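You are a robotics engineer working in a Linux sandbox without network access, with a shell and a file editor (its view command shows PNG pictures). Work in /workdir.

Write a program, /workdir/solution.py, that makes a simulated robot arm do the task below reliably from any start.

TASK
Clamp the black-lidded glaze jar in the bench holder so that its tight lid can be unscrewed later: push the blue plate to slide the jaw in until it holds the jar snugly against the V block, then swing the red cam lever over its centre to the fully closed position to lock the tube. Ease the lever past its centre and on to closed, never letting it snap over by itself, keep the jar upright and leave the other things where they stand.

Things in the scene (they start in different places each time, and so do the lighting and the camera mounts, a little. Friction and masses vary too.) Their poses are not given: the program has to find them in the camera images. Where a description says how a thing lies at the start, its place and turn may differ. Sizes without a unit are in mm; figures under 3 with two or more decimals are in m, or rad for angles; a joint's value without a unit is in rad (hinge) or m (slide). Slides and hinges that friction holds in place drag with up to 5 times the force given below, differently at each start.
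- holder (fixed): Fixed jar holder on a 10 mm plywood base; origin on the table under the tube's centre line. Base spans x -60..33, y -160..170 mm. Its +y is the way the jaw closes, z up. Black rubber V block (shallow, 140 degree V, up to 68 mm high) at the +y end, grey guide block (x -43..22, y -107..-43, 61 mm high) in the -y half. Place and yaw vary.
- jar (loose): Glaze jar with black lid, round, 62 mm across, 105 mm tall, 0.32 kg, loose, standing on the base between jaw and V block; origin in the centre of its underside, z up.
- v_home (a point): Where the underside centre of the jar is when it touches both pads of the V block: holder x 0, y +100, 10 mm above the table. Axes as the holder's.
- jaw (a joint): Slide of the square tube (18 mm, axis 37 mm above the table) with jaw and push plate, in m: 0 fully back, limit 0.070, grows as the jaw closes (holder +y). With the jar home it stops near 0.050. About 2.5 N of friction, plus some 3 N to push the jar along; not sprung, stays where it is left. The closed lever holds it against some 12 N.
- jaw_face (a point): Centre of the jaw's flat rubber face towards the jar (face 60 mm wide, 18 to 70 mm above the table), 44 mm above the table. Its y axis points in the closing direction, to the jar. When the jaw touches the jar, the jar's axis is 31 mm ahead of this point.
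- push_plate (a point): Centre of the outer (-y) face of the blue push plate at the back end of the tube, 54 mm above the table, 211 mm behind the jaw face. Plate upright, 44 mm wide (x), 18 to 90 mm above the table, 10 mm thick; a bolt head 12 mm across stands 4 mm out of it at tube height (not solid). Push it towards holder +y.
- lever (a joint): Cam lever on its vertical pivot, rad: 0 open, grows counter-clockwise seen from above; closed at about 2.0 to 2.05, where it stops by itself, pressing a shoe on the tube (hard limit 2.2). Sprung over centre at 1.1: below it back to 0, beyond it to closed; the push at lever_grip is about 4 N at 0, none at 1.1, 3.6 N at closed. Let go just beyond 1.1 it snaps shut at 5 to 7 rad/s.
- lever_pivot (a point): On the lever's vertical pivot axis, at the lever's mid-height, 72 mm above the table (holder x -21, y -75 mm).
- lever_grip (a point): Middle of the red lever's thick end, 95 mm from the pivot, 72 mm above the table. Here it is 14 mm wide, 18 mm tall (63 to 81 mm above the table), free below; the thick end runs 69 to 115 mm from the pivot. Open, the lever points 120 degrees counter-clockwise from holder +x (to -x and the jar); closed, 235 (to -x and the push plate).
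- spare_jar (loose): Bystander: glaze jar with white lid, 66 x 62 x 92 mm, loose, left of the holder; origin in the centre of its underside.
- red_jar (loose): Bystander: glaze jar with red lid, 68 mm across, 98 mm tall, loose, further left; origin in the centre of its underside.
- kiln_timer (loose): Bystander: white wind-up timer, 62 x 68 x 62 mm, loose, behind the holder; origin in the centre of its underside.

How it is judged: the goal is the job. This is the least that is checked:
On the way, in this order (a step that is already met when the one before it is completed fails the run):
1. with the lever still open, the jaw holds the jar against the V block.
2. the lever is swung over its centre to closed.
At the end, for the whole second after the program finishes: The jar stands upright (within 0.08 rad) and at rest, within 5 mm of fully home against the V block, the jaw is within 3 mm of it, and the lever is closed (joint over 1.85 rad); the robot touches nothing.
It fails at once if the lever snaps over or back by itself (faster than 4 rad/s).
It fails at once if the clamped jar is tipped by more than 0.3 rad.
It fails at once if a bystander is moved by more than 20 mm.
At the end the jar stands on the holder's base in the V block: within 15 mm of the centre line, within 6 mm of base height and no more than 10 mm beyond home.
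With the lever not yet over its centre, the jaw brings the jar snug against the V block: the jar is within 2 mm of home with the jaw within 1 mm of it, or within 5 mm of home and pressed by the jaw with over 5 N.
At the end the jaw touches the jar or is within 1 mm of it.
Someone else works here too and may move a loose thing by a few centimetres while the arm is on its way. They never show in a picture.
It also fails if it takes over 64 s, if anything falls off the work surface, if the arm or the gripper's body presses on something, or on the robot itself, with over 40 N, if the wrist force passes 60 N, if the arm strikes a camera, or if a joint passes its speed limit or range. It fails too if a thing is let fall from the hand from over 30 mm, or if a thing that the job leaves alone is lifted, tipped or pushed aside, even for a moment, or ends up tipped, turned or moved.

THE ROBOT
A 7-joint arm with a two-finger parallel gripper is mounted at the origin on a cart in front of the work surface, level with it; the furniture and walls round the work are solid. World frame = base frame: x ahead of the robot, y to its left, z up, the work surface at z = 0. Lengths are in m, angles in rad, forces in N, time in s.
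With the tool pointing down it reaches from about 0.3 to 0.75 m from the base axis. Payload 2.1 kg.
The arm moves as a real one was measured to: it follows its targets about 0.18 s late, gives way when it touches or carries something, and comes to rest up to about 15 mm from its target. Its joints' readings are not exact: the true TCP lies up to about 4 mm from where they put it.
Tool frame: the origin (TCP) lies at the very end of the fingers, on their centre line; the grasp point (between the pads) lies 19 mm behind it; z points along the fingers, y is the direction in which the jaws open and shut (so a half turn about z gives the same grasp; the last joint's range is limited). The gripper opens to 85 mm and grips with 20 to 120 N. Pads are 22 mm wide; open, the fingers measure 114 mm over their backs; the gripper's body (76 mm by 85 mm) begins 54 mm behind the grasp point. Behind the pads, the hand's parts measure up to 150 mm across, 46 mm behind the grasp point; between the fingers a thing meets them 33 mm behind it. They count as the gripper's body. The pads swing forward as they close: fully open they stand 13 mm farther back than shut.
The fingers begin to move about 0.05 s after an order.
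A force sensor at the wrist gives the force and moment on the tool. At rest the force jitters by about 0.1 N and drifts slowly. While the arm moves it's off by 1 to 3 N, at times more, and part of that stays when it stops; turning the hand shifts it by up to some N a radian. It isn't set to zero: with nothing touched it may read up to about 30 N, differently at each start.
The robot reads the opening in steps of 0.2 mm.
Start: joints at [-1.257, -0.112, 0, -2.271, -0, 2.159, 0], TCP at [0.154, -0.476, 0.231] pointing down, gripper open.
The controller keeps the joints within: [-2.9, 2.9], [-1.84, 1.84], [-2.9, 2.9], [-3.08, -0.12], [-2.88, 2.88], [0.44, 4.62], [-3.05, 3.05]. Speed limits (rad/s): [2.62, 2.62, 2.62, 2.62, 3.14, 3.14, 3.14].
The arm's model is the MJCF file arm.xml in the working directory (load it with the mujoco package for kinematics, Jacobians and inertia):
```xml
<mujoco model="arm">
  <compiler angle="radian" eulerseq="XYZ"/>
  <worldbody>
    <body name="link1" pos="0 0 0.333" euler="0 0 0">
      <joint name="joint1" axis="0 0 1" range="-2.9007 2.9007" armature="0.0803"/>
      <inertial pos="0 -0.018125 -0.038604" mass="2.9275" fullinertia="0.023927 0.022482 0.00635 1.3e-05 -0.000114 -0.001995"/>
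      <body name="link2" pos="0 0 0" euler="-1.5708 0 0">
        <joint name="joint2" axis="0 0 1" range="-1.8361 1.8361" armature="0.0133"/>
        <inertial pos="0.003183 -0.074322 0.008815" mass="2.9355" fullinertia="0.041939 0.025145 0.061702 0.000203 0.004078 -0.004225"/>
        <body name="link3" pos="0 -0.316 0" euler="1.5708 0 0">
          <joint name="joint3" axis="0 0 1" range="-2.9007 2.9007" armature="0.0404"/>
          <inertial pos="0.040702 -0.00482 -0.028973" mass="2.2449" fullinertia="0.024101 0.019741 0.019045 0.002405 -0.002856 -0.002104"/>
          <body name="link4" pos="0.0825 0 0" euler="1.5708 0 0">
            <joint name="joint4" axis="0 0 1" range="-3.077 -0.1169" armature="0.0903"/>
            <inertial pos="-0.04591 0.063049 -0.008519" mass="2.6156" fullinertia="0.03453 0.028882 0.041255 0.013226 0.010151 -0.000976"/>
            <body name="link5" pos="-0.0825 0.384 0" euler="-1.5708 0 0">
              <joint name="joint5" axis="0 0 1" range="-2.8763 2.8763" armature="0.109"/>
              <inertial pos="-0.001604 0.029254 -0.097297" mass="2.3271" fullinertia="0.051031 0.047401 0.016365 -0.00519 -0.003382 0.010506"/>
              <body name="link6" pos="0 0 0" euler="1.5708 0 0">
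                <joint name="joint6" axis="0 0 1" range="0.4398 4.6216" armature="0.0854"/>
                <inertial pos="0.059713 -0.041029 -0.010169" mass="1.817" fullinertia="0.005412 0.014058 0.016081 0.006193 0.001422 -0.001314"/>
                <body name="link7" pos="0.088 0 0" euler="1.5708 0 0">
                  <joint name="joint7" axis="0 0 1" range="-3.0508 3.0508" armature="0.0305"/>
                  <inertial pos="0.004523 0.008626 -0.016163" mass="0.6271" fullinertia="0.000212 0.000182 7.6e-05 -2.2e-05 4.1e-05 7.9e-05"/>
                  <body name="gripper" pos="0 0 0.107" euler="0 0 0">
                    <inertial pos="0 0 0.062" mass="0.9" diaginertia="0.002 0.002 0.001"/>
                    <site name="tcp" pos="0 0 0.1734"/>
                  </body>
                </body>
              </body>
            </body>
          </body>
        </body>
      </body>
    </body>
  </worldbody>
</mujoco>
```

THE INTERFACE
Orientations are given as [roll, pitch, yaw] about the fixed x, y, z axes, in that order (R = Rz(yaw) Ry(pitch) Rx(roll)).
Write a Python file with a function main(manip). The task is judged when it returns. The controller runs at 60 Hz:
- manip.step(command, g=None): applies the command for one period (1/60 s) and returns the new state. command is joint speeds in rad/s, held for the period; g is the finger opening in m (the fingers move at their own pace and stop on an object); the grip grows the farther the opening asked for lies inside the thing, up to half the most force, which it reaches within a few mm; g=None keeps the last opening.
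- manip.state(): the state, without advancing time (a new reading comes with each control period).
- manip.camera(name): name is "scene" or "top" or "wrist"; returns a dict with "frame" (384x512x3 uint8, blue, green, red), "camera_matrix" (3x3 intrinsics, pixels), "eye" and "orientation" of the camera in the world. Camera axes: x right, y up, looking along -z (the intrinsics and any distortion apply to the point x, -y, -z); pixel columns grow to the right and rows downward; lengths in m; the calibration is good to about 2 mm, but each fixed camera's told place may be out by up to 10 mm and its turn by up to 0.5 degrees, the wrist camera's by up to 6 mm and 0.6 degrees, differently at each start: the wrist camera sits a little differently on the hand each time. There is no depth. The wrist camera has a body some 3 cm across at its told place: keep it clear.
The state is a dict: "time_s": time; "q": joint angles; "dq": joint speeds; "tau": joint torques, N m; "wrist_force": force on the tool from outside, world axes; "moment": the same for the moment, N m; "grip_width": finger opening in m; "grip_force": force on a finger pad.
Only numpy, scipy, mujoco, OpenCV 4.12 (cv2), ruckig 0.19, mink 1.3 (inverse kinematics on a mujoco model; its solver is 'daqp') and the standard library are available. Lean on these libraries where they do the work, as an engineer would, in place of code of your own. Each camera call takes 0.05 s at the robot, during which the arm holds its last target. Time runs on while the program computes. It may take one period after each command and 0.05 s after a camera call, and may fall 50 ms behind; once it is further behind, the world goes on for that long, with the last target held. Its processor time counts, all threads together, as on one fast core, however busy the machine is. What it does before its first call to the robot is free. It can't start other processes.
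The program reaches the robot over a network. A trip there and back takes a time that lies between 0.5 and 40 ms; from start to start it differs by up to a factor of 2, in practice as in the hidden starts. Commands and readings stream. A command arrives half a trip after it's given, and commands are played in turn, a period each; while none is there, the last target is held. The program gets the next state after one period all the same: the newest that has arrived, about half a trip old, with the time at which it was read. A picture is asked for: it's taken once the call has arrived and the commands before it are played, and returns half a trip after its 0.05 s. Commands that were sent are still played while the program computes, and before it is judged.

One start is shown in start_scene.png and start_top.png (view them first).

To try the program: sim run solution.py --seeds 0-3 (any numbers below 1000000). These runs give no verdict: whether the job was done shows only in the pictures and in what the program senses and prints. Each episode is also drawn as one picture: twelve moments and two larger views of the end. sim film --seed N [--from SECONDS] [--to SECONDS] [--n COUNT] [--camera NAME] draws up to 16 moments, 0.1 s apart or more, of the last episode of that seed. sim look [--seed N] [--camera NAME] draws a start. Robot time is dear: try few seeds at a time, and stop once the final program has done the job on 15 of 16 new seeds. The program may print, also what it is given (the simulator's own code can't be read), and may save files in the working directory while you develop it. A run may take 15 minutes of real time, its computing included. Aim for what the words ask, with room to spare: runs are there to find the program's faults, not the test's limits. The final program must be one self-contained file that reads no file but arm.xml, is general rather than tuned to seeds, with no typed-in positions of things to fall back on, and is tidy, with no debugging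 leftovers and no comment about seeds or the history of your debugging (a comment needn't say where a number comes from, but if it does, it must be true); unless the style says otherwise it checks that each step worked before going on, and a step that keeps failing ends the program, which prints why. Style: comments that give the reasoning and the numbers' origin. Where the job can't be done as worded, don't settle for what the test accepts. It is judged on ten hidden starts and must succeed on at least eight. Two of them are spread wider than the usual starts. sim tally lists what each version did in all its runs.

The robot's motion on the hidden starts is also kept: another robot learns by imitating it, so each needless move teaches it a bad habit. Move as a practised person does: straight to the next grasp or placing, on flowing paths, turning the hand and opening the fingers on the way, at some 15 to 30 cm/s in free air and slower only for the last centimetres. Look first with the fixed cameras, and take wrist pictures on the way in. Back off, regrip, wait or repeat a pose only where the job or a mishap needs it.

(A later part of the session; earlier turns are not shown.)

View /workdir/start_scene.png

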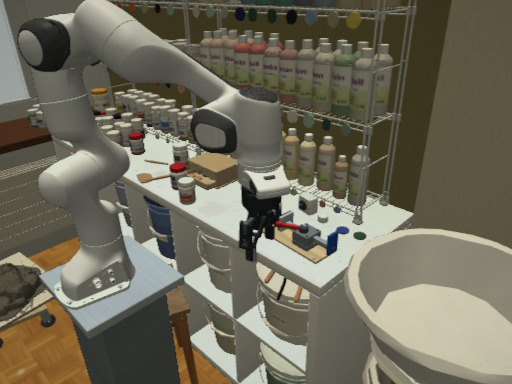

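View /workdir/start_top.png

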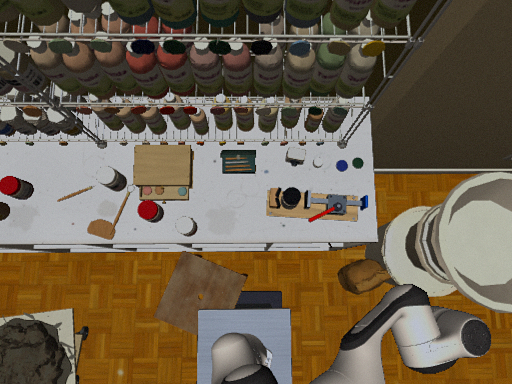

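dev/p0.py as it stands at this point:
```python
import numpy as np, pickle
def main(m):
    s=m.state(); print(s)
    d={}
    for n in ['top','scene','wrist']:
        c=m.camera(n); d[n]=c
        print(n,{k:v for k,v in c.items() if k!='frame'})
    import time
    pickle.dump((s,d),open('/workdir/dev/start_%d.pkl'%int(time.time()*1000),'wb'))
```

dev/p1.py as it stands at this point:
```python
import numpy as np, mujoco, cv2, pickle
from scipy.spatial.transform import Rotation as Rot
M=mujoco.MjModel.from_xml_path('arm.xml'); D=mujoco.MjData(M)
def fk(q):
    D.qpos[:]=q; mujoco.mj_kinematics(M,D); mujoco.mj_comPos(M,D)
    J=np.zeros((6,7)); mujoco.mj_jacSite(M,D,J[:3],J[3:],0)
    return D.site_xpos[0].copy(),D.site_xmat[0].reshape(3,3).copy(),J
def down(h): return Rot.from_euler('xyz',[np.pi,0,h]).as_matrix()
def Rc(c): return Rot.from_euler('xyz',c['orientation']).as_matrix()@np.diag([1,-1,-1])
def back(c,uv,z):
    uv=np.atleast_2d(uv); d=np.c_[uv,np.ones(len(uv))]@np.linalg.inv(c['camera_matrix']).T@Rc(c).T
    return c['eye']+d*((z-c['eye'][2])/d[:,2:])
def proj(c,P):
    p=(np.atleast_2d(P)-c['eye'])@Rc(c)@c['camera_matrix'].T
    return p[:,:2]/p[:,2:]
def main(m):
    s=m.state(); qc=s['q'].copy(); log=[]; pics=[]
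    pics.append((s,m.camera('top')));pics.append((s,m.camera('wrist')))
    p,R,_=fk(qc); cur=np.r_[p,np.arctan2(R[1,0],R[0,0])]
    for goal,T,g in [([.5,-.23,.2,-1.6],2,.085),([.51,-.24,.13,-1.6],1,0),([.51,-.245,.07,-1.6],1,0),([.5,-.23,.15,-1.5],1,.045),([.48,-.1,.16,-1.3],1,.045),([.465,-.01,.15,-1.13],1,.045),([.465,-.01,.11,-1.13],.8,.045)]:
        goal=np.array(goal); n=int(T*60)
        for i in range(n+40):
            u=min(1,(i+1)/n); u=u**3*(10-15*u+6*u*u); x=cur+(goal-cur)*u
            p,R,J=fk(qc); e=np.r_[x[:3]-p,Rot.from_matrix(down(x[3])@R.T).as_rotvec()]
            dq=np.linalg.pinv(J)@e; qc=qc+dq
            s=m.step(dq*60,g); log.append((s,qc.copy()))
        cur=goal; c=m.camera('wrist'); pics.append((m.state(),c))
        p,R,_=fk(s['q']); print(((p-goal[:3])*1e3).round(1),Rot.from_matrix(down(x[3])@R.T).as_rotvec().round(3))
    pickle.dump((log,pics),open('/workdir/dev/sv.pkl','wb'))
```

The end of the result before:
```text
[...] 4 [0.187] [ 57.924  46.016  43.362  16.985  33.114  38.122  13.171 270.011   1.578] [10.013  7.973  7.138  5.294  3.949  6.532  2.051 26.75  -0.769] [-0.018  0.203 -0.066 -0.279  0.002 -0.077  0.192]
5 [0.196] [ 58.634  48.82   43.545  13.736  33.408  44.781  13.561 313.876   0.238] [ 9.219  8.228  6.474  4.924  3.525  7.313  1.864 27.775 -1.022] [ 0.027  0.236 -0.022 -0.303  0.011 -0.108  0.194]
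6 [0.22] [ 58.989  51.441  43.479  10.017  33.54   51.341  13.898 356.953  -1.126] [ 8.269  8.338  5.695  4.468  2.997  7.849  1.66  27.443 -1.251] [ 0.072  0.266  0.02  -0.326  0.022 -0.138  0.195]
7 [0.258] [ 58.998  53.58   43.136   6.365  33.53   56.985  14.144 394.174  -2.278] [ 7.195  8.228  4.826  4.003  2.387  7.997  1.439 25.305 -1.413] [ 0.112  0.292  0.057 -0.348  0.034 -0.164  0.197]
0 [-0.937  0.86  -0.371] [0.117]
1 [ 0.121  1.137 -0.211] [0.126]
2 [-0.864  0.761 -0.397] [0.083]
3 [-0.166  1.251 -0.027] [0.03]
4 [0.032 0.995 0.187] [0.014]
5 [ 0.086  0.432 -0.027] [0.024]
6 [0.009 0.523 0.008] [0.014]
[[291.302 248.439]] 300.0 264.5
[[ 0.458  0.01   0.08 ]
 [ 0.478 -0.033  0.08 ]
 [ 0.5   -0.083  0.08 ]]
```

```bash
cd /workdir; cat > solution.py <<'E'
"""Clamp the glaze jar in the bench holder.

1. The top camera finds the holder by its red lever and blue plate.
2. The shut fingers come down behind the plate and push until the jar stops the jaw.
3. The hand hops to the lever, grips it and turns with it about its pivot. Held
   from both sides, the lever cannot snap when its spring reverses at the centre.

The top camera may be 2 cm out, so each approach is corrected by one wrist picture
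taken on the way in. The tool always points down, so a hand pose is (x, y, z,
heading of the tool's x axis). A frame is (x, y, yaw) on the table. Units: m, rad, N, s.
"""
from itertools import product

import cv2
import mujoco
import numpy as np
import ruckig
from scipy.interpolate import BPoly
from scipy.optimize import least_squares
from scipy.spatial.transform import Rotation

DT = 1 / 60

# The holder, in its own frame, from the task's description.
PIVOT = (-0.021, -0.075)
PLATE_Y = -0.192            # outer face at jaw 0: home 100 - jar 31 - tube 211 - travel 50 mm
JAW_HOME = 0.050
LEVER_OPEN = np.radians(120)
LEVER_CLOSED = 2.04         # within the 2.0 to 2.05 where it stops by itself
LEVER_GRIP = 0.095
LEVER_WIDTH = 0.014
LEVER_Z = 0.072

# The hand.
PAD_HALF = 0.011            # the pads' edge, which does the pushing, from the TCP
PUSH_Z = 0.056              # low, near the tube, yet only the pads meet the 90 mm high plate
GRIP_Z = 0.057              # fingertips 6 mm below the lever's underside
STANDOFF = 0.015            # gap to the plate at which the slow push begins
LEVER_OPENING = 0.040       # 13 mm of room on each side of the lever
FREE_SPEED = 0.28
PUSH_SPEED = 0.05


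class StepFailed(Exception):
    """A step did not work and cannot be put right; the text says why."""


def smoothstep(u):
    u = np.clip(u, 0, 1)
    return u * u * (3 - 2 * u)


def wrap(angle):
    return (angle + np.pi) % (2 * np.pi) - np.pi


def turn(yaw):
    c, s = np.cos(yaw), np.sin(yaw)
    return np.array([[c, -s, 0], [s, c, 0], [0, 0, 1]])


def to_world(frame, points):
    return np.asarray(points) @ turn(frame[2]).T + [frame[0], frame[1], 0]


def to_frame(frame, points):
    return (np.asarray(points) - [frame[0], frame[1], 0]) @ turn(frame[2])


def subframe(frame, x, y, yaw=0.0):
    return np.r_[to_world(frame, [x, y, 0])[:2], frame[2] + yaw]


def plate_frame(holder, jaw):
    """Under the middle of the plate's outer face, y the way the jaw closes."""
    return subframe(holder, 0, PLATE_Y + jaw)


def lever_frame(holder):
    """Under the pivot, x along the open lever."""
    return subframe(holder, *PIVOT, LEVER_OPEN)


# ---------------------------------------------------------------- seeing

def rounded_box(xs, ys, zs, radius):
    """The eight corner spheres (x, y, z, radius) whose hull is the box."""
    inset = [(low + radius, high - radius) for low, high in (xs, ys, zs)]
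    return np.array([(*corner, radius) for corner in product(*inset)])


# Sizes from the description; the rounding and the lever's thin stem, where it
# leaves the hub, are read off wrist pictures.
PLATE_SHAPE = rounded_box((-0.022, 0.022), (0, 0.010), (0.018, 0.090), 0.004)
LEVER_SHAPE = np.vstack([rounded_box((0.069, 0.115), (-0.007, 0.007), (0.063, 0.081), 0.005),
                         rounded_box((0.014, 0.069), (-0.006, 0.006), (0.065, 0.079), 0.003)])


class Picture:
    def __init__(self, shot):
        self.image = shot["frame"]
        self.matrix = np.asarray(shot["camera_matrix"])
        self.eye = np.array(shot["eye"], float)
        # Columns: image right, image down, line of sight.
        self.axes = Rotation.from_euler("xyz", shot["orientation"]).as_matrix() * [1, -1, -1]

    def rays(self, pixels):
        pixels = np.atleast_2d(pixels)
        return np.c_[pixels, np.ones(len(pixels))] @ np.linalg.inv(self.matrix).T @ self.axes.T

    def at_height(self, pixels, z):
        rays = self.rays(pixels)
        return self.eye + rays * (z - self.eye[2]) / rays[:, 2:]

    def project(self, points):
        p = (np.atleast_2d(points) - self.eye) @ self.axes @ self.matrix.T
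        return p[:, :2] / p[:, 2:]

    def blobs(self, colour, min_area):
        """Convex outlines of the red or blue patches. Channel ratios ignore the light's level."""
        b, g, r = cv2.split(self.image.astype(np.float32))
        if colour == "red":
            mask = (r > 1.9 * g + 8) & (r > 1.9 * b + 8)
        else:
            mask = (b > 1.6 * r + 8) & (b > 1.25 * g + 4)
        contours, _ = cv2.findContours(mask.astype(np.uint8), cv2.RETR_EXTERNAL, cv2.CHAIN_APPROX_SIMPLE)
        return [cv2.convexHull(c)[:, 0].astype(np.float32) for c in contours if cv2.contourArea(c) >= min_area]

    def tangent_planes(self, outline):
        """Outward normals of planes through the eye that graze the outline all round.

        They start from its long side, so that the straight edges are among them;
        places where the picture's border cuts the outline are left out.
        """
        angles = np.radians(cv2.minAreaRect(outline)[2] + np.arange(0, 360, 10))
        directions = np.c_[np.cos(angles), np.sin(angles)]
        reach = directions @ outline.T
        touching = outline[reach.argmax(1)]
        whole = np.all((touching > 0) & (touching < np.array(self.image.shape[1::-1]) - 1), axis=1)
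        lines = np.c_[directions, -reach.max(1) - 0.3][whole]    # the edge lies just outside the last pixel centre
        normals = lines @ self.matrix @ self.axes.T
        return normals / np.linalg.norm(normals, axis=1, keepdims=True)


def misfit(shape, frame, planes, eye):
    """How far the shape sticks out through each tangent plane: zero at the true pose."""
    return ((to_world(frame, shape[:, :3]) - eye) @ planes.T + shape[:, 3:]).max(0)


def rms(values):
    return float(np.sqrt(np.mean(np.square(values))))


def find_holder(top):
    """The holder's frame and its jaw's travel, from the red and blue pair that fits it best."""
    blues = [(top.at_height(b.mean(0), 0.06)[0], b) for b in top.blobs("blue", 10)]
    fits = []
    for red in top.blobs("red", 25):
        flat = top.at_height(red, LEVER_Z)[:, :2].astype(np.float32)
        middle, sides, degrees = cv2.minAreaRect(flat)
        if not (0.07 < max(sides) < 0.13 and min(sides) < 0.03):
            continue
        along = np.radians(degrees + (90 if sides[1] > sides[0] else 0))
        for direction, (place, blue) in product((along, along + np.pi), blues):
            pivot = subframe((*middle, direction), -0.065, 0, -LEVER_OPEN)
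            guess = subframe(pivot, -PIVOT[0], -PIVOT[1])
            x, y, _ = to_frame(guess, place)
            if abs(x) > 0.05 or not -0.03 < y - PLATE_Y < 0.09:
                continue
            reds, plates = top.tangent_planes(red), top.tangent_planes(blue)
            fits.append(least_squares(
                lambda v: np.r_[misfit(LEVER_SHAPE, lever_frame(v), reds, top.eye),
                                misfit(PLATE_SHAPE, plate_frame(v, v[3]), plates, top.eye)],
                np.r_[guess, y - PLATE_Y], loss="soft_l1", f_scale=0.002, max_nfev=20))
    best = min(fits, key=lambda fit: fit.cost, default=None)
    if best is None or rms(best.fun) > 0.005:     # a pixel covers about 3.4 mm
        return None
    return best.x[:3], best.x[3]


class WristCamera:
    """Locates parts relative to the fingertips, which it sees too."""

    def __init__(self, arm):
        # With the arm still at rest, one picture gives the told mounting on the hand.
        self.arm = arm
        picture = arm.picture("wrist")
        tcp, axes, _ = arm.kinematics(arm.state["q"])
        self.told_tip = (tcp + axes @ [-PAD_HALF, 0, 0] - picture.eye) @ picture.axes
        self.tip_ray = self.told_tip / np.linalg.norm(self.told_tip)

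    def sight_fingertips(self, picture):
        """Find the shut fingertips, dark against the bench, to take out the mounting's error."""
        u, v = picture.project(picture.eye + picture.axes @ self.told_tip)[0].astype(int)
        left, upper = u - 60, v - 40       # the told mounting puts them within some 30 pixels
        patch = picture.image[upper:v + 50, left:u + 60].mean(2)
        dark = (patch < 0.68 * np.percentile(patch, 85)).astype(np.uint8)
        _, labels = cv2.connectedComponents(cv2.morphologyEx(dark, cv2.MORPH_OPEN, np.ones((3, 3))))
        fingers = labels == np.bincount(labels[-1], minlength=2)[1:].argmax() + 1
        row = np.argmax(fingers.sum(1) > 18)
        columns = np.flatnonzero(fingers[row:row + 3].any(0))
        if row > 0 and 30 < len(columns) < 46:     # the two tips are about 38 pixels wide
            ray = picture.rays([left + columns.mean(), upper + row - 0.5])[0] @ picture.axes
            self.tip_ray = ray / np.linalg.norm(ray)

    def locate(self, picture, colour, shape, guess):
        """The frame of a part expected near the guess, or None.

        The eye lies on the line of sight through the fingertips; how far along it
        is fitted too, from the part's apparent size, with a weak pull to the told place.
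        """
        tip = picture.eye + picture.axes @ self.told_tip
        ray, told = picture.axes @ self.tip_ray, np.linalg.norm(self.told_tip)
        middle = to_world(guess, shape[:, :3].mean(0))
        for outline in sorted(picture.blobs(colour, 600), key=cv2.contourArea, reverse=True):
            shift = picture.at_height(outline.mean(0), middle[2])[0] - middle
            planes = picture.tangent_planes(outline)
            if np.linalg.norm(shift) > 0.06 or len(planes) < 18:
                continue
            fit = least_squares(
                lambda v: np.r_[misfit(shape, v, planes, tip - ray * (told + v[3])), 0.3 * v[3]],
                np.r_[guess, 0], max_nfev=20)
            if rms(fit.fun) < 0.0015:
                return fit.x[:3]
        return None


def look_until(search, what):
    """Repeat a look that found nothing, twice at most."""
    for _ in range(3):
        found = search()
        if found is not None:
            return found
    raise StepFailed(f"cannot see {what}")


# ---------------------------------------------------------------- moving

def timed(length, speed, acceleration, end_speed=0.0):
    """Distance covered after each control period on a jerk-limited run from rest."""
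    run = ruckig.InputParameter(1)
    run.current_position, run.target_position, run.target_velocity = [0.0], [length], [end_speed]
    run.max_velocity, run.max_acceleration, run.max_jerk = [speed], [acceleration], [6 * acceleration]
    run.min_acceleration = [-0.5 * acceleration]     # arrive more gently than we leave
    plan = ruckig.Trajectory(1)
    ruckig.Ruckig(1).calculate(run, plan)
    times = np.linspace(0, plan.duration, int(np.ceil(plan.duration / DT)) + 1)[1:]
    return np.array([plan.at_time(t)[0][0] for t in times])


class Arm:
    """Streams hand poses to the soft, late arm and makes up for its friction."""

    # Fitted to logged joint torques: the springs that pull the arm to its target
    # (at the joints, and at the tool in N/m) and the joints' dry friction.
    JOINT_SPRINGS = np.diag([57.0, 45, 43, 19, 33, 36, 13])
    TOOL_SPRING = 260.0
    FRICTION = np.array([0.7, 1.1, 0.7, 1.2, 0.9, 0.45, 0.5])
    LAG = 0.19                      # the arm's 0.18 s and some network delay
    GAIN_P, GAIN_I = 0.5, 2.0       # low enough to be stable with that lag
    FORCE_LIMIT = 35.0              # above any push the job needs, below the 40 N allowed

    def __init__(self, manip):
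        self.model = mujoco.MjModel.from_xml_path("arm.xml")
        self.data = mujoco.MjData(self.model)
        self.manip = manip
        self.state = manip.state()
        self.q_wanted = np.array(self.state["q"])
        self.q_sent = self.q_wanted.copy()
        self.history = [(self.state["time_s"], self.q_wanted)]
        self.integral, self.lead = np.zeros(7), np.zeros(7)
        self.force_zero = np.array(self.state["wrist_force"])
        self.force = np.zeros(3)
        tcp, axes, _ = self.kinematics(self.q_wanted)
        self.pose = np.r_[tcp, np.arctan2(axes[1, 0], axes[0, 0])]

    def kinematics(self, q):
        self.data.qpos[:] = q
        mujoco.mj_kinematics(self.model, self.data)
        mujoco.mj_comPos(self.model, self.data)
        site, jacobian = self.data.site("tcp"), np.zeros((6, 7))
        mujoco.mj_jacSite(self.model, self.data, jacobian[:3], jacobian[3:], site.id)
        return site.xpos.copy(), site.xmat.reshape(3, 3).copy(), jacobian

    @property
    def tcp(self):
        return self.kinematics(self.state["q"])[0]

    def picture(self, name):
        picture = Picture(self.manip.camera(name))
        self.state = self.manip.state()
        return picture

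    def tare(self):
        self.force_zero += self.force
        self.force = np.zeros(3)

    def step(self, pose, opening=None, yielding=False):
        """One control period towards the pose. A yielding arm lets a mechanism guide it."""
        self.pose = np.array(pose)
        tcp, axes, jacobian = self.kinematics(self.q_wanted)
        twist = Rotation.from_matrix(turn(pose[3]) * [1, -1, -1] @ axes.T).as_rotvec()
        advance = np.linalg.lstsq(jacobian, np.r_[pose[:3] - tcp, twist], rcond=None)[0]
        self.q_wanted = self.q_wanted + advance

        # Compare the arm with where it was wanted one lag ago: being late is no error.
        now = self.state["time_s"]
        self.history = self.history[-30:] + [(now, self.q_wanted)]
        times, wanted = zip(*self.history)
        error = np.array([np.interp(now - self.LAG, times, q) for q in np.transpose(wanted)]) - self.state["q"]
        # Against a rigid guide an integrator would only build up force, so there it fades.
        self.integral += DT * (-2 * self.integral if yielding else self.GAIN_I * error)

        # Stretch the springs by most of what friction takes; it varies from start to start.
        springs = self.JOINT_SPRINGS + self.TOOL_SPRING * jacobian[:3].T @ jacobian[:3]
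        stretch = np.linalg.solve(springs, 0.8 * self.FRICTION * np.tanh(advance / DT / 0.02))
        self.lead += 0.25 * (stretch + self.GAIN_P * error + self.integral - self.lead)
        speeds = np.clip((self.q_wanted + self.lead - self.q_sent) / DT, -2, 2)
        self.q_sent += speeds * DT
        self.state = self.manip.step(speeds, opening)

        self.force += 0.3 * (self.state["wrist_force"] - self.force_zero - self.force)
        if np.linalg.norm(self.force) > self.FORCE_LIMIT:
            raise StepFailed(f"unexpected force of {np.linalg.norm(self.force):.0f} N on the hand")

    def glide(self, guides, goal, opening=None, end_speed=0.0, look=None, look_at=0.0):
        """Sweep to the goal pose on one Bezier curve drawn towards the guide points.

        With look_at metres to go, look() gives a better goal, which is blended in
        without stopping.
        """
        start, goal = self.pose, np.array(goal)
        goal[3] = start[3] + wrap(goal[3] - start[3])
        curve = BPoly(np.vstack([start[:3], *guides, goal[:3]])[:, None], [0, 1])(np.linspace(0, 1, 400))
        arc = np.r_[0, np.cumsum(np.linalg.norm(np.diff(curve, axis=0), axis=1))]
        correction, since = np.zeros(4), 0.0
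        for s in timed(arc[-1], FREE_SPEED, 0.6, end_speed):
            if look and arc[-1] - s < look_at:
                correction, since, look = look() - goal, 0.0, None
                correction[3] = wrap(correction[3])
            since += DT
            heading = start[3] + (goal[3] - start[3]) * smoothstep(s / (0.8 * arc[-1]))
            pose = np.r_[[np.interp(s, arc, c) for c in curve.T], heading]
            self.step(pose + correction * smoothstep(since / 0.45), opening)


# ---------------------------------------------------------------- the job

class Job:
    def __init__(self, manip):
        self.arm = Arm(manip)
        self.holder, self.jaw = look_until(lambda: find_holder(self.arm.picture("top")), "the holder")
        self.wrist = WristCamera(self.arm)
        self.lever = None

    def behind_plate(self):
        """Where the push begins. The wrist camera, on the tool's -x side, is over the tube."""
        plate = plate_frame(self.holder, self.jaw)
        return np.r_[to_world(plate, [0, -PAD_HALF - STANDOFF, PUSH_Z]), plate[2] - np.pi / 2]

    def on_lever(self, angle):
        """The grip on the lever at a joint angle, with the wrist camera looking in at the pivot."""
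        frame = self.lever + [0, 0, angle]
        return np.r_[to_world(frame, [LEVER_GRIP, 0, GRIP_Z]), frame[2] - np.pi]

    def sight_plate(self):
        expected = plate_frame(self.holder, self.jaw)
        picture = self.arm.picture("wrist")
        self.wrist.sight_fingertips(picture)
        plate = self.wrist.locate(picture, "blue", PLATE_SHAPE, expected)
        if plate is None:
            return None
        # The top camera's yaw rests on a far longer baseline than the plate, so it is kept.
        self.holder = self.holder + np.r_[plate[:2] - expected[:2], 0]
        return self.behind_plate()

    def sight_lever(self):
        lever = self.wrist.locate(self.arm.picture("wrist"), "red", LEVER_SHAPE, self.lever)
        if lever is None:
            return None
        self.lever = lever
        return self.on_lever(0)

    def reach_plate(self):
        """Shut the fingers on the way and curve down behind the plate, running on into the push."""
        goal = self.behind_plate()
        guides = goal[:3] + np.array([[0, -0.02, 0.14], [0, -0.02, 0.03], [0, -0.025, 0]]) @ turn(self.holder[2]).T
        self.arm.glide(guides, goal, 0.0, PUSH_SPEED,
                       lambda: look_until(self.sight_plate, "the push plate"), look_at=0.075)

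    def push_jaw(self):
        """Push until the jaw stalls under clearly more than its sliding drag."""
        arm, forward = self.arm, turn(self.holder[2])[:, 1]
        arm.tare()
        start, speed, drags, track = self.jaw, PUSH_SPEED, [], []
        for _ in range(round(8 / DT)):
            self.jaw = to_frame(self.holder, arm.tcp)[1] + PAD_HALF - PLATE_Y
            push = -arm.force @ forward
            track.append(self.jaw)
            if start + 0.005 < self.jaw < JAW_HOME - 0.008:
                drags.append(push)
            # On top of the drag (12.5 N at most): 3 N to slide the jar, 5 N to seat
            # it and 4 N for the sensor's error.
            snug = min(np.median(drags) if drags else np.inf, 12.5) + 12
            if push > snug and np.ptp(track[-9:]) < 0.0008:
                return
            if self.jaw > JAW_HOME + 0.012:
                raise StepFailed("the jaw went past home: the jar is not in the holder")
            # Half speed for the last centimetre, and no further once the force is there.
            wanted = 0 if push > snug else PUSH_SPEED / 2 if self.jaw > JAW_HOME - 0.012 else PUSH_SPEED
            speed += 0.3 * (wanted - speed)
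            arm.step(arm.pose + np.r_[forward * speed * DT, 0])
        raise StepFailed("the jaw never came to a firm stop")

    def ease_off(self):
        """Unwind the arm's springs, so that the rising fingers do not drag on the plate."""
        arm, forward = self.arm, turn(self.holder[2])[:, 1]
        start, integral = arm.pose, arm.integral.copy()
        back = np.r_[forward * ((start[:3] - arm.tcp) @ forward + 0.003), 0]
        for u in smoothstep(np.linspace(0, 1, 16)[1:]):
            arm.integral = integral * (1 - u)
            arm.step(start - back * u, yielding=True)

    def grip_lever(self):
        """Hop over the plate and the guide block, come straight down astride the lever and grip."""
        arm, forward = self.arm, turn(self.holder[2])[:, 1]
        self.lever = lever_frame(self.holder)
        leave = [arm.pose[:3] - 0.012 * forward + [0, 0, 0.02], arm.pose[:3] - 0.025 * forward + [0, 0, 0.11]]
        for _ in range(2):
            goal = self.on_lever(0)
            arm.glide([*leave, goal[:3] + [0, 0, 0.10], goal[:3] + [0, 0, 0.07]], goal, LEVER_OPENING,
                      look=lambda: look_until(self.sight_lever, "the lever"), look_at=0.06)
            # The fingers close while the late arm settles, and ask for 3 mm less than the lever.
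            for u in smoothstep(np.arange(-0.1, 0.6, DT) / 0.45):
                arm.step(arm.pose, LEVER_OPENING + u * (LEVER_WIDTH - 0.003 - LEVER_OPENING))
            if abs(arm.state["grip_width"] - LEVER_WIDTH) < 0.004 and arm.state["grip_force"] > 5:
                return
            self.let_go()
            leave = [arm.pose[:3] + [0, 0, 0.10]]
        raise StepFailed("the fingers did not get hold of the lever")

    def swing_lever(self):
        """Carry the lever round at 1.1 rad/s, far below the 4 rad/s of a snap."""
        arm = self.arm
        for angle in np.r_[timed(LEVER_CLOSED, 1.1, 3.0), np.full(round(arm.LAG / DT), LEVER_CLOSED)]:
            arm.step(self.on_lever(angle), yielding=True)
        x, y, _ = to_frame(self.lever, arm.tcp)
        if np.arctan2(y, x) < 1.9:
            raise StepFailed(f"the lever stuck at {np.arctan2(y, x):.2f} rad")

    def let_go(self):
        """Open gradually, so the lever can only follow a finger through any travel it has left."""
        held = self.arm.state["grip_width"] - 0.002
        for u in smoothstep(np.arange(0, 0.4, DT) / 0.4):
            self.arm.step(self.arm.pose, held + u * (LEVER_OPENING - held), yielding=True)

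    def withdraw(self):
        """Rise clear of the holder and check from there that the lever stayed closed."""
        arm = self.arm
        arm.glide([], arm.pose + [0, 0, 0.08, 0], LEVER_OPENING)
        closed = self.lever + [0, 0, LEVER_CLOSED]
        seen = look_until(lambda: self.wrist.locate(arm.picture("wrist"), "red", LEVER_SHAPE, closed),
                          "the lever in its closed position")
        angle = wrap(seen[2] - self.lever[2])
        if angle < 1.9:
            raise StepFailed(f"the lever rests at {angle:.2f} rad, short of closed")
        return angle

    def run(self):
        self.reach_plate()
        self.push_jaw()
        self.ease_off()
        self.grip_lever()
        self.swing_lever()
        self.let_go()
        angle = self.withdraw()
        print(f"Jar clamped: jaw at {self.jaw * 1000:.1f} mm, lever at {angle:.2f} rad.")


def main(manip):
    cv2.setNumThreads(1)      # every thread's processor time counts against the control period
    try:
        Job(manip).run()
    except StepFailed as reason:
        print(f"Stopped: {reason}.")
E
cat > dev/tail.py <<'E'

# ---- dev logging
import pickle, time
_main=main
def main(manip):
    L=dict(log=[],pics=[],marks=[]); J=[]
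    class W:
        def state(s): return manip.state()
        def step(s,c,g=None):
            r=manip.step(c,g); a=J[0].arm; L['log'].append((r,a.pose.copy(),a.q_sent.copy(),a.force.copy())); return r
        def camera(s,n):
            c=manip.camera(n); L['pics'].append((n,manip.state(),c)); return c
    def wrapm(n):
        f=getattr(Job,n)
        def g(self,*a,**k):
            if not J: J.append(self)
            r=f(self,*a,**k)
            L['marks'].append((n,manip.state()['time_s'],len(L['log']),{k:np.copy(v) for k,v in vars(self).items() if k not in('arm','wrist')}))
            return r
        setattr(Job,n,g)
    for n in [n for n in vars(Job) if callable(getattr(Job,n)) and n not in('behind_plate','on_lever','run')]: wrapm(n)
    try: _main(W())
    finally:
        j=J[0]
        for _ in range(20): manip.step(np.zeros(7))
        for n in('top','scene'): W().camera(n)
        w=j.wrist; print('tip corr mm',((w.tip_ray*np.linalg.norm(w.told_tip)-w.told_tip)*1e3).round(1))
        name='r%d'%(int(abs(L['pics'][0][2]['eye'][0])*1e9)%100000); print(name)
        pickle.dump(L,open('/workdir/dev/%s.pkl'%name,'wb'))
E
cat > dev/go.sh <<'E'
cd /workdir; cat solution.py dev/tail.py $2 > dev/logged.py; sim run dev/logged.py --seeds $1
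E
cat > dev/off.py <<'E'
import sys,time; sys.path[:0]=['/workdir','/workdir/dev']
from solution import *; import pickle, lib
np.set_printoptions(precision=4,suppress=True)
log,pics=pickle.load(open('dev/sv.pkl','rb'))
t=time.time();h,j=find_holder(Picture(pics[0][1]));print(h,j,time.time()-t,plate_frame(h,j),lever_frame(h))
for i in range(1,9): print(find_holder(Picture({**pics[0][1],'frame':cv2.imread(f'pics/look_{i}.png')})))
class A:
    state=pics[1][0]; kinematics=staticmethod(lib.fk); picture=staticmethod(lambda n:Picture(pics[1][1]))
w=WristCamera(A); w.sight_fingertips(Picture(pics[3][1])); print(w.told_tip,w.tip_ray*np.linalg.norm(w.told_tip))
import solution; ls=least_squares
def l2(*a,**k):
    f=ls(*a,**k);print('  fit',f.x,rms(f.fun),f.nfev);return f
solution.least_squares=l2
for i in (2,3,4,5): t=time.time();w.locate(Picture(pics[i][1]),'blue',PLATE_SHAPE,plate_frame(h,j));print(time.time()-t)
for i in (6,7,8): w.locate(Picture(pics[i][1]),'red',LEVER_SHAPE,lever_frame(h))
E
python3 dev/off.py
```

```text
[ 0.5348 -0.0229 -0.1021] -0.0005507505710513143 0.021127939224243164 [ 0.5152 -0.2144 -0.1021] [ 0.5063 -0.0953  1.9923]
(array([ 0.5349, -0.0227, -0.0992]), np.float64(-0.0014674217405890465))
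(array([ 0.5939, -0.0769,  0.2258]), np.float64(0.008003095541958655))
(array([ 0.5218, -0.0234, -0.0466]), np.float64(0.004180004355215934))
(array([ 0.549 , -0.0731,  0.1037]), np.float64(0.0088313059938037))
(array([ 0.5635, -0.0856, -0.0509]), np.float64(0.007333627615162534))
(array([ 0.5767, -0.0665,  0.0028]), np.float64(0.007493265209586065))
None
(array([ 0.5854, -0.0194, -0.0046]), np.float64(0.0025614389701194844))
[0.0139 0.0216 0.1582] [0.0171 0.0273 0.157 ]
  fit [ 0.5123 -0.2108 -0.0966  0.0063] 0.00048019788975198495 20
0.005003929138183594
  fit [ 0.5128 -0.2107 -0.0997  0.0044] 0.00037093454756862115 3
0.0023140907287597656
  fit [ 0.5135 -0.2108 -0.099   0.0027] 0.00024526068887360634 3
0.002035856246948242
  fit [ 0.5126 -0.2107 -0.0986  0.0051] 0.00040829669940204723 4
0.002226591110229492
  fit [ 0.5012 -0.0921  1.9991  0.0009] 0.000303868790681121 4
  fit [ 0.5008 -0.0933  1.9944  0.0039] 0.0002606207497149018 3
  fit [ 0.5006 -0.0941  1.9867  0.0004] 0.00011890337822211923 20
```

```bash
cd /workdir; for s in $(seq 8 39); do sim look --seed $s --camera top >/dev/null; done; ls pics | tail -50 | tr '\n' ' '; python3 -c "
import cv2,numpy as np,glob
fs=sorted(glob.glob('pics/look_*.png'),key=lambda f:int(f[10:-4]));fs.remove('pics/look_9.png')
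ims=[cv2.imread(f) for f in fs]
c=[cv2.resize(i[140:250,195:395],None,fx=2,fy=2,interpolation=cv2.INTER_CUBIC) for i in ims]
cv2.imwrite('dev/a.png',np.vstack([np.hstack(c[i:i+5]) for i in range(0,40,5)]))
i=ims[6]; print(i[208:220,306].tolist()); print(i[199,342:354].tolist())
i=ims[0]; print(i[212:224,265].tolist()); print(i[208,309:320].tolist())
"
```

View /workdir/dev/a.png

```text
film_2_0.png look_1.png look_10.png look_11.png look_12.png look_13.png look_14.png look_15.png look_16.png look_17.png look_18.png look_19.png look_2.png look_20.png look_21.png look_22.png look_23.png look_24.png look_25.png look_26.png look_27.png look_28.png look_29.png look_3.png look_30.png look_31.png look_32.png look_33.png look_34.png look_35.png look_36.png look_37.png look_38.png look_39.png look_4.png look_40.png look_41.png look_5.png look_6.png look_7.png look_8.png look_9.png [[72, 97, 119], [77, 101, 124], [83, 109, 130], [73, 97, 128], [31, 30, 148], [31, 30, 165], [26, 28, 157], [35, 42, 114], [70, 96, 112], [73, 99, 119], [81, 101, 117], [120, 119, 117]]
[[116, 100, 105], [121, 108, 107], [122, 109, 108], [108, 90, 91], [61, 45, 45], [49, 36, 29], [65, 40, 38], [136, 61, 34], [122, 51, 27], [143, 136, 140], [150, 150, 150], [156, 155, 154]]
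[[81, 134, 172], [78, 130, 164], [71, 124, 157], [47, 73, 150], [0, 4, 158], [4, 7, 159], [5, 10, 133], [40, 72, 112], [83, 135, 166], [74, 122, 158], [84, 109, 123], [162, 175, 185]]
[[131, 129, 137], [132, 134, 138], [132, 133, 135], [114, 104, 104], [67, 38, 30], [101, 36, 0], [135, 54, 3], [114, 37, 0], [135, 148, 163], [138, 158, 171], [137, 154, 166]]
```

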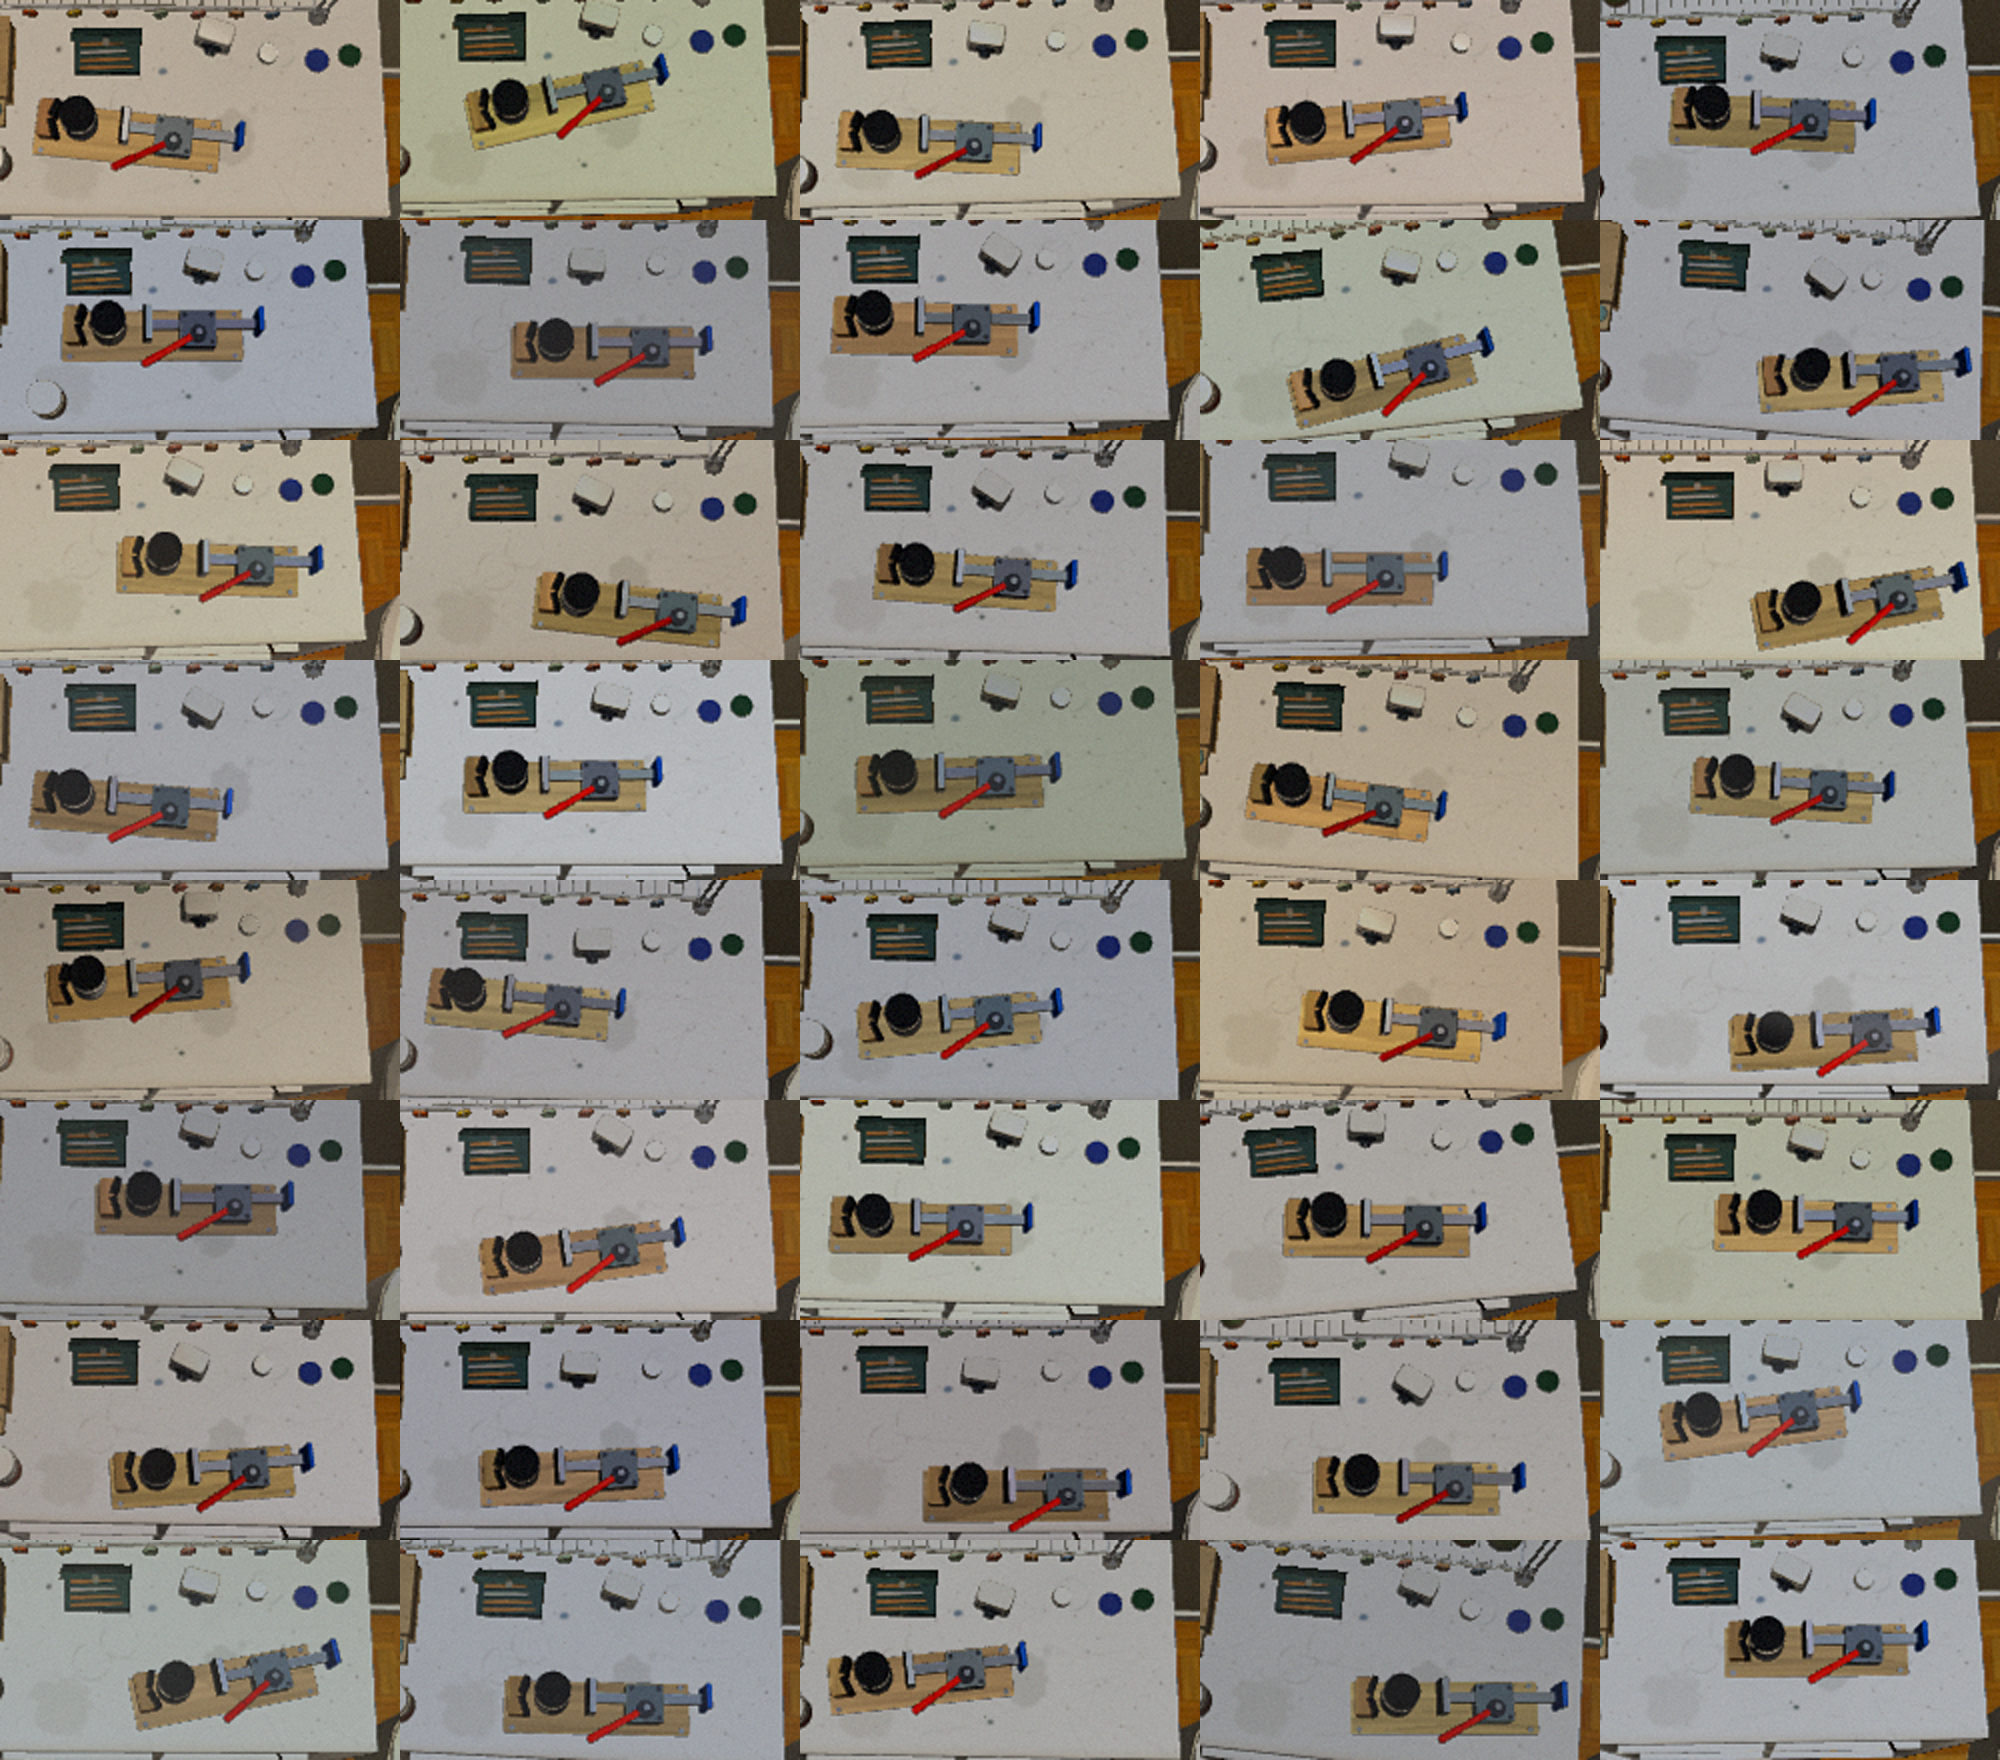

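```bash
cd /workdir; python3 - <<'E'
s=open('solution.py').read()
s=s.replace('''        self.image = shot["frame"]
''','''        # Haze lifts the black level, which would spoil colour ratios; every view holds something black.
        frame = shot["frame"].astype(np.float32)
        self.image = np.maximum(frame - np.float32(np.percentile(frame[::4, ::4].mean(2), 1)), 0)
''')
s=s.replace("cv2.split(self.image.astype(np.float32))","cv2.split(self.image)")
s=s.replace("(r > 1.9 * g + 8) & (r > 1.9 * b + 8)","(r > 2 * g + 12) & (r > 2 * b + 12)")
s=s.replace("(b > 1.6 * r + 8) & (b > 1.25 * g + 4)","(b > 1.5 * r + 6) & (b > 1.2 * g + 4)")
s=s.replace('''class WristCamera:''','''def find_jar(top, holder):
    """The jar's (x, y) in the holder's frame, from the dark round edge of its lid, or None."""
    xs, ys = np.arange(-90, 91) / 1000, np.arange(0, 161) / 1000
    grid = np.stack(np.meshgrid(xs, ys, [JAR_TOP]), -1).reshape(-1, 3)
    pixels = top.project(to_world(holder, grid)).reshape(len(ys), len(xs), 2).astype(np.float32)
    plan = cv2.remap(top.image, pixels, None, cv2.INTER_LINEAR).max(2)      # the lid's plane, 1 mm a pixel
    dark = np.clip(1 - 2 * plan / np.median(plan), 0, 1).astype(np.float32)
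    radius = np.hypot(*np.mgrid[-36:37, -36:37]) / 1000
    lid, rim = radius < JAR_RADIUS, np.abs(radius - JAR_RADIUS - 0.0025) < 0.0025
    scores = cv2.matchTemplate(dark, (lid / lid.sum() - rim / rim.sum()).astype(np.float32), cv2.TM_CCORR)
    _, score, _, (column, row) = cv2.minMaxLoc(scores)
    return np.array([xs[column + 36], ys[row + 36]]) if score > 0.35 else None


class WristCamera:''')
s=s.replace("JAW_HOME = 0.050\n","JAW_HOME = 0.050\nJAR_RADIUS = 0.031\nJAR_TOP = 0.115             # 105 mm jar on the 10 mm base\n")
open('solution.py','w').write(s)
E
cat > dev/off2.py <<'E'
import sys,time,glob; sys.path[:0]=['/workdir','/workdir/dev']
from solution import *; import pickle, solution
np.set_printoptions(precision=4,suppress=True)
log,pics=pickle.load(open('dev/sv.pkl','rb'))
fs=sorted(glob.glob('pics/look_*.png'),key=lambda f:int(f[10:-4]))[:41];fs.remove('pics/look_9.png')
ls=least_squares;R=[]
def l2(*a,**k):
    f=ls(*a,**k);R.append(round(rms(f.fun)*1e3,1));return f
solution.least_squares=l2
mm=cv2.minMaxLoc
def m2(a): r=mm(a);R.append(round(r[1],2));return r
cv2.minMaxLoc=m2
for f in fs:
    R.clear();p=Picture({**pics[0][1],'frame':cv2.imread(f)});h=find_holder(p);t=time.time()
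    print(h and (h[0],round(h[1]*1e3,1),find_jar(p,h[0])),R,round(time.time()-t,3))
E
python3 dev/off2.py; python3 dev/off.py | tail -12
```

```text
(array([ 0.5352, -0.0229, -0.101 ]), np.float64(-1.7), array([0.   , 0.088])) [1.6, 0.61] 0.007
(array([ 0.5941, -0.0763,  0.2237]), np.float64(7.4), array([-0.003,  0.09 ])) [1.8, 0.73] 0.004
(array([ 0.5219, -0.0233, -0.0432]), np.float64(4.1), array([-0.005,  0.081])) [2.3, 0.61] 0.004
(array([ 0.5496, -0.0732,  0.098 ]), np.float64(9.4), array([-0.005,  0.09 ])) [1.7, 0.62] 0.004
(array([ 0.5636, -0.0855, -0.0499]), np.float64(7.2), array([-0.005,  0.094])) [1.2, 0.55] 0.004
(array([ 0.5766, -0.0665,  0.0027]), np.float64(8.1), array([-0.005,  0.082])) [2.0, 0.75] 0.004
(array([ 0.5443, -0.155 , -0.0026]), np.float64(16.2), array([-0.005,  0.088])) [2.3, 0.49] 0.004
(array([ 0.5853, -0.0193, -0.0032]), np.float64(2.6), array([0.001, 0.092])) [1.5, 0.66] 0.004
(array([ 0.4961, -0.1158,  0.2474]), np.float64(7.2), array([-0.002,  0.084])) [2.1, 0.69] 0.004
(array([ 0.4951, -0.2397,  0.0552]), np.float64(4.2), array([0.   , 0.083])) [2.1, 0.71] 0.004
(array([ 0.5502, -0.1668, -0.0339]), np.float64(9.8), array([-0.001,  0.087])) [2.6, 0.63] 0.004
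(array([ 0.4749, -0.2001, -0.1097]), np.float64(7.6), array([-0.004,  0.093])) [1.2, 0.73] 0.004
(array([ 0.5318, -0.09  , -0.0699]), np.float64(10.8), array([-0.005,  0.09 ])) [2.3, 0.53] 0.004
(array([ 0.5311, -0.0411,  0.0109]), np.float64(10.8), array([-0.004,  0.093])) [2.3, 0.47] 0.004
(array([ 0.4827, -0.2318,  0.1713]), np.float64(0.8), array([0.002, 0.092])) [1.7, 0.75] 0.004
(array([ 0.5154, -0.0163, -0.0685]), np.float64(12.5), array([0.   , 0.089])) [1.6, 0.47] 0.004
(array([ 0.5561, -0.0694,  0.0128]), np.float64(14.9), array([-0.001,  0.081])) [2.2, 0.7] 0.003
(array([ 0.5585, -0.0599,  0.0489]), np.float64(5.8), array([0.   , 0.091])) [3.1, 0.51] 0.003
(array([ 0.5232, -0.0428, -0.1408]), np.float64(14.9), array([-0.002,  0.084])) [2.4, 0.61] 0.004
(array([ 0.5453, -0.1199, -0.0753]), np.float64(11.0), array([-0.004,  0.085])) [2.3, 0.64] 0.004
(array([ 0.5855, -0.0405,  0.0912]), np.float64(5.6), array([0.001, 0.091])) [2.3, 0.72] 0.004
(array([ 0.5548, -0.0061, -0.0946]), np.float64(13.6), array([-0.005,  0.092])) [2.1, 0.39] 0.004
(array([ 0.5224, -0.0573,  0.091 ]), np.float64(3.3), array([0.  , 0.08])) [1.9, 0.72] 0.004
(array([ 0.5158, -0.1369, -0.0993]), np.float64(11.1), array([-0.005,  0.087])) [1.9, 6.8, 0.76] 0.004
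(array([ 0.4935, -0.1881,  0.0763]), np.float64(2.7), array([-0.008,  0.094])) [4.3, 0.53] 0.004
(array([ 0.5874, -0.1269,  0.0005]), np.float64(18.2), array([-0.001,  0.081])) [2.4, 0.52] 0.004
(array([ 0.4997, -0.0989,  0.1288]), np.float64(6.4), array([-0.003,  0.087])) [2.1, 0.65] 0.004
(array([ 0.5527, -0.0115, -0.0272]), np.float64(7.6), array([-0.007,  0.083])) [2.7, 0.65] 0.004
(array([ 0.5487, -0.1087, -0.0018]), np.float64(12.9), array([0.001, 0.088])) [1.7, 0.67] 0.004
(array([ 0.5566, -0.1625, -0.0205]), np.float64(13.5), array([-0.003,  0.084])) [2.0, 0.73] 0.004
(array([ 0.5018, -0.155 ,  0.0678]), np.float64(15.5), array([-0.006,  0.089])) [2.1, 0.61] 0.004
(array([ 0.5038, -0.1019,  0.0365]), np.float64(21.0), array([-0.006,  0.093])) [1.6, 0.54] 0.004
(array([ 0.4674, -0.1789,  0.0055]), np.float64(11.4), array([0.001, 0.092])) [2.0, 0.71] 0.004
(array([ 0.4809, -0.1592, -0.0084]), np.float64(0.3), array([-0.001,  0.086])) [1.7, 0.71] 0.004
(array([ 0.5968, -0.0642,  0.1419]), np.float64(9.3), array([0.   , 0.088])) [1.8, 0.47] 0.004
(array([ 0.5191, -0.1901,  0.1984]), np.float64(3.0), array([0.001, 0.092])) [2.0, 0.51] 0.004
(array([ 0.482 , -0.1443, -0.0234]), np.float64(8.7), array([0.001, 0.085])) [2.2, 0.59] 0.003
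(array([ 0.5323, -0.0087,  0.1016]), np.float64(14.1), array([-0.005,  0.082])) [1.6, 0.67] 0.004
(array([ 0.4821, -0.2282,  0.0018]), np.float64(-0.7), array([-0.001,  0.088])) [2.1, 0.6] 0.004
(array([ 0.5828, -0.1781,  0.0193]), np.float64(11.0), array([-0.003,  0.093])) [1.6, 0.7] 0.004
[0.0139 0.0216 0.1582] [0.0169 0.0269 0.1571]
  fit [ 0.5124 -0.2113 -0.0972  0.0056] 0.00044719792446832875 20
0.008875370025634766
  fit [ 0.513  -0.2112 -0.0974  0.0037] 0.00031626379890159495 20
0.009691715240478516
  fit [ 0.5136 -0.2112 -0.098   0.0023] 0.00024391098161070048 3
0.005182981491088867
  fit [ 0.5127 -0.2111 -0.0986  0.0041] 0.0003349628266508444 3
0.005544900894165039
  fit [ 0.5014 -0.0926  1.998   0.0007] 0.00031631567345350765 4
  fit [ 0.5012 -0.0936  1.995   0.0037] 0.0002514999417137538 3
  fit [ 0.5007 -0.0943  1.9844  0.0008] 0.00016641872395614454 4
```

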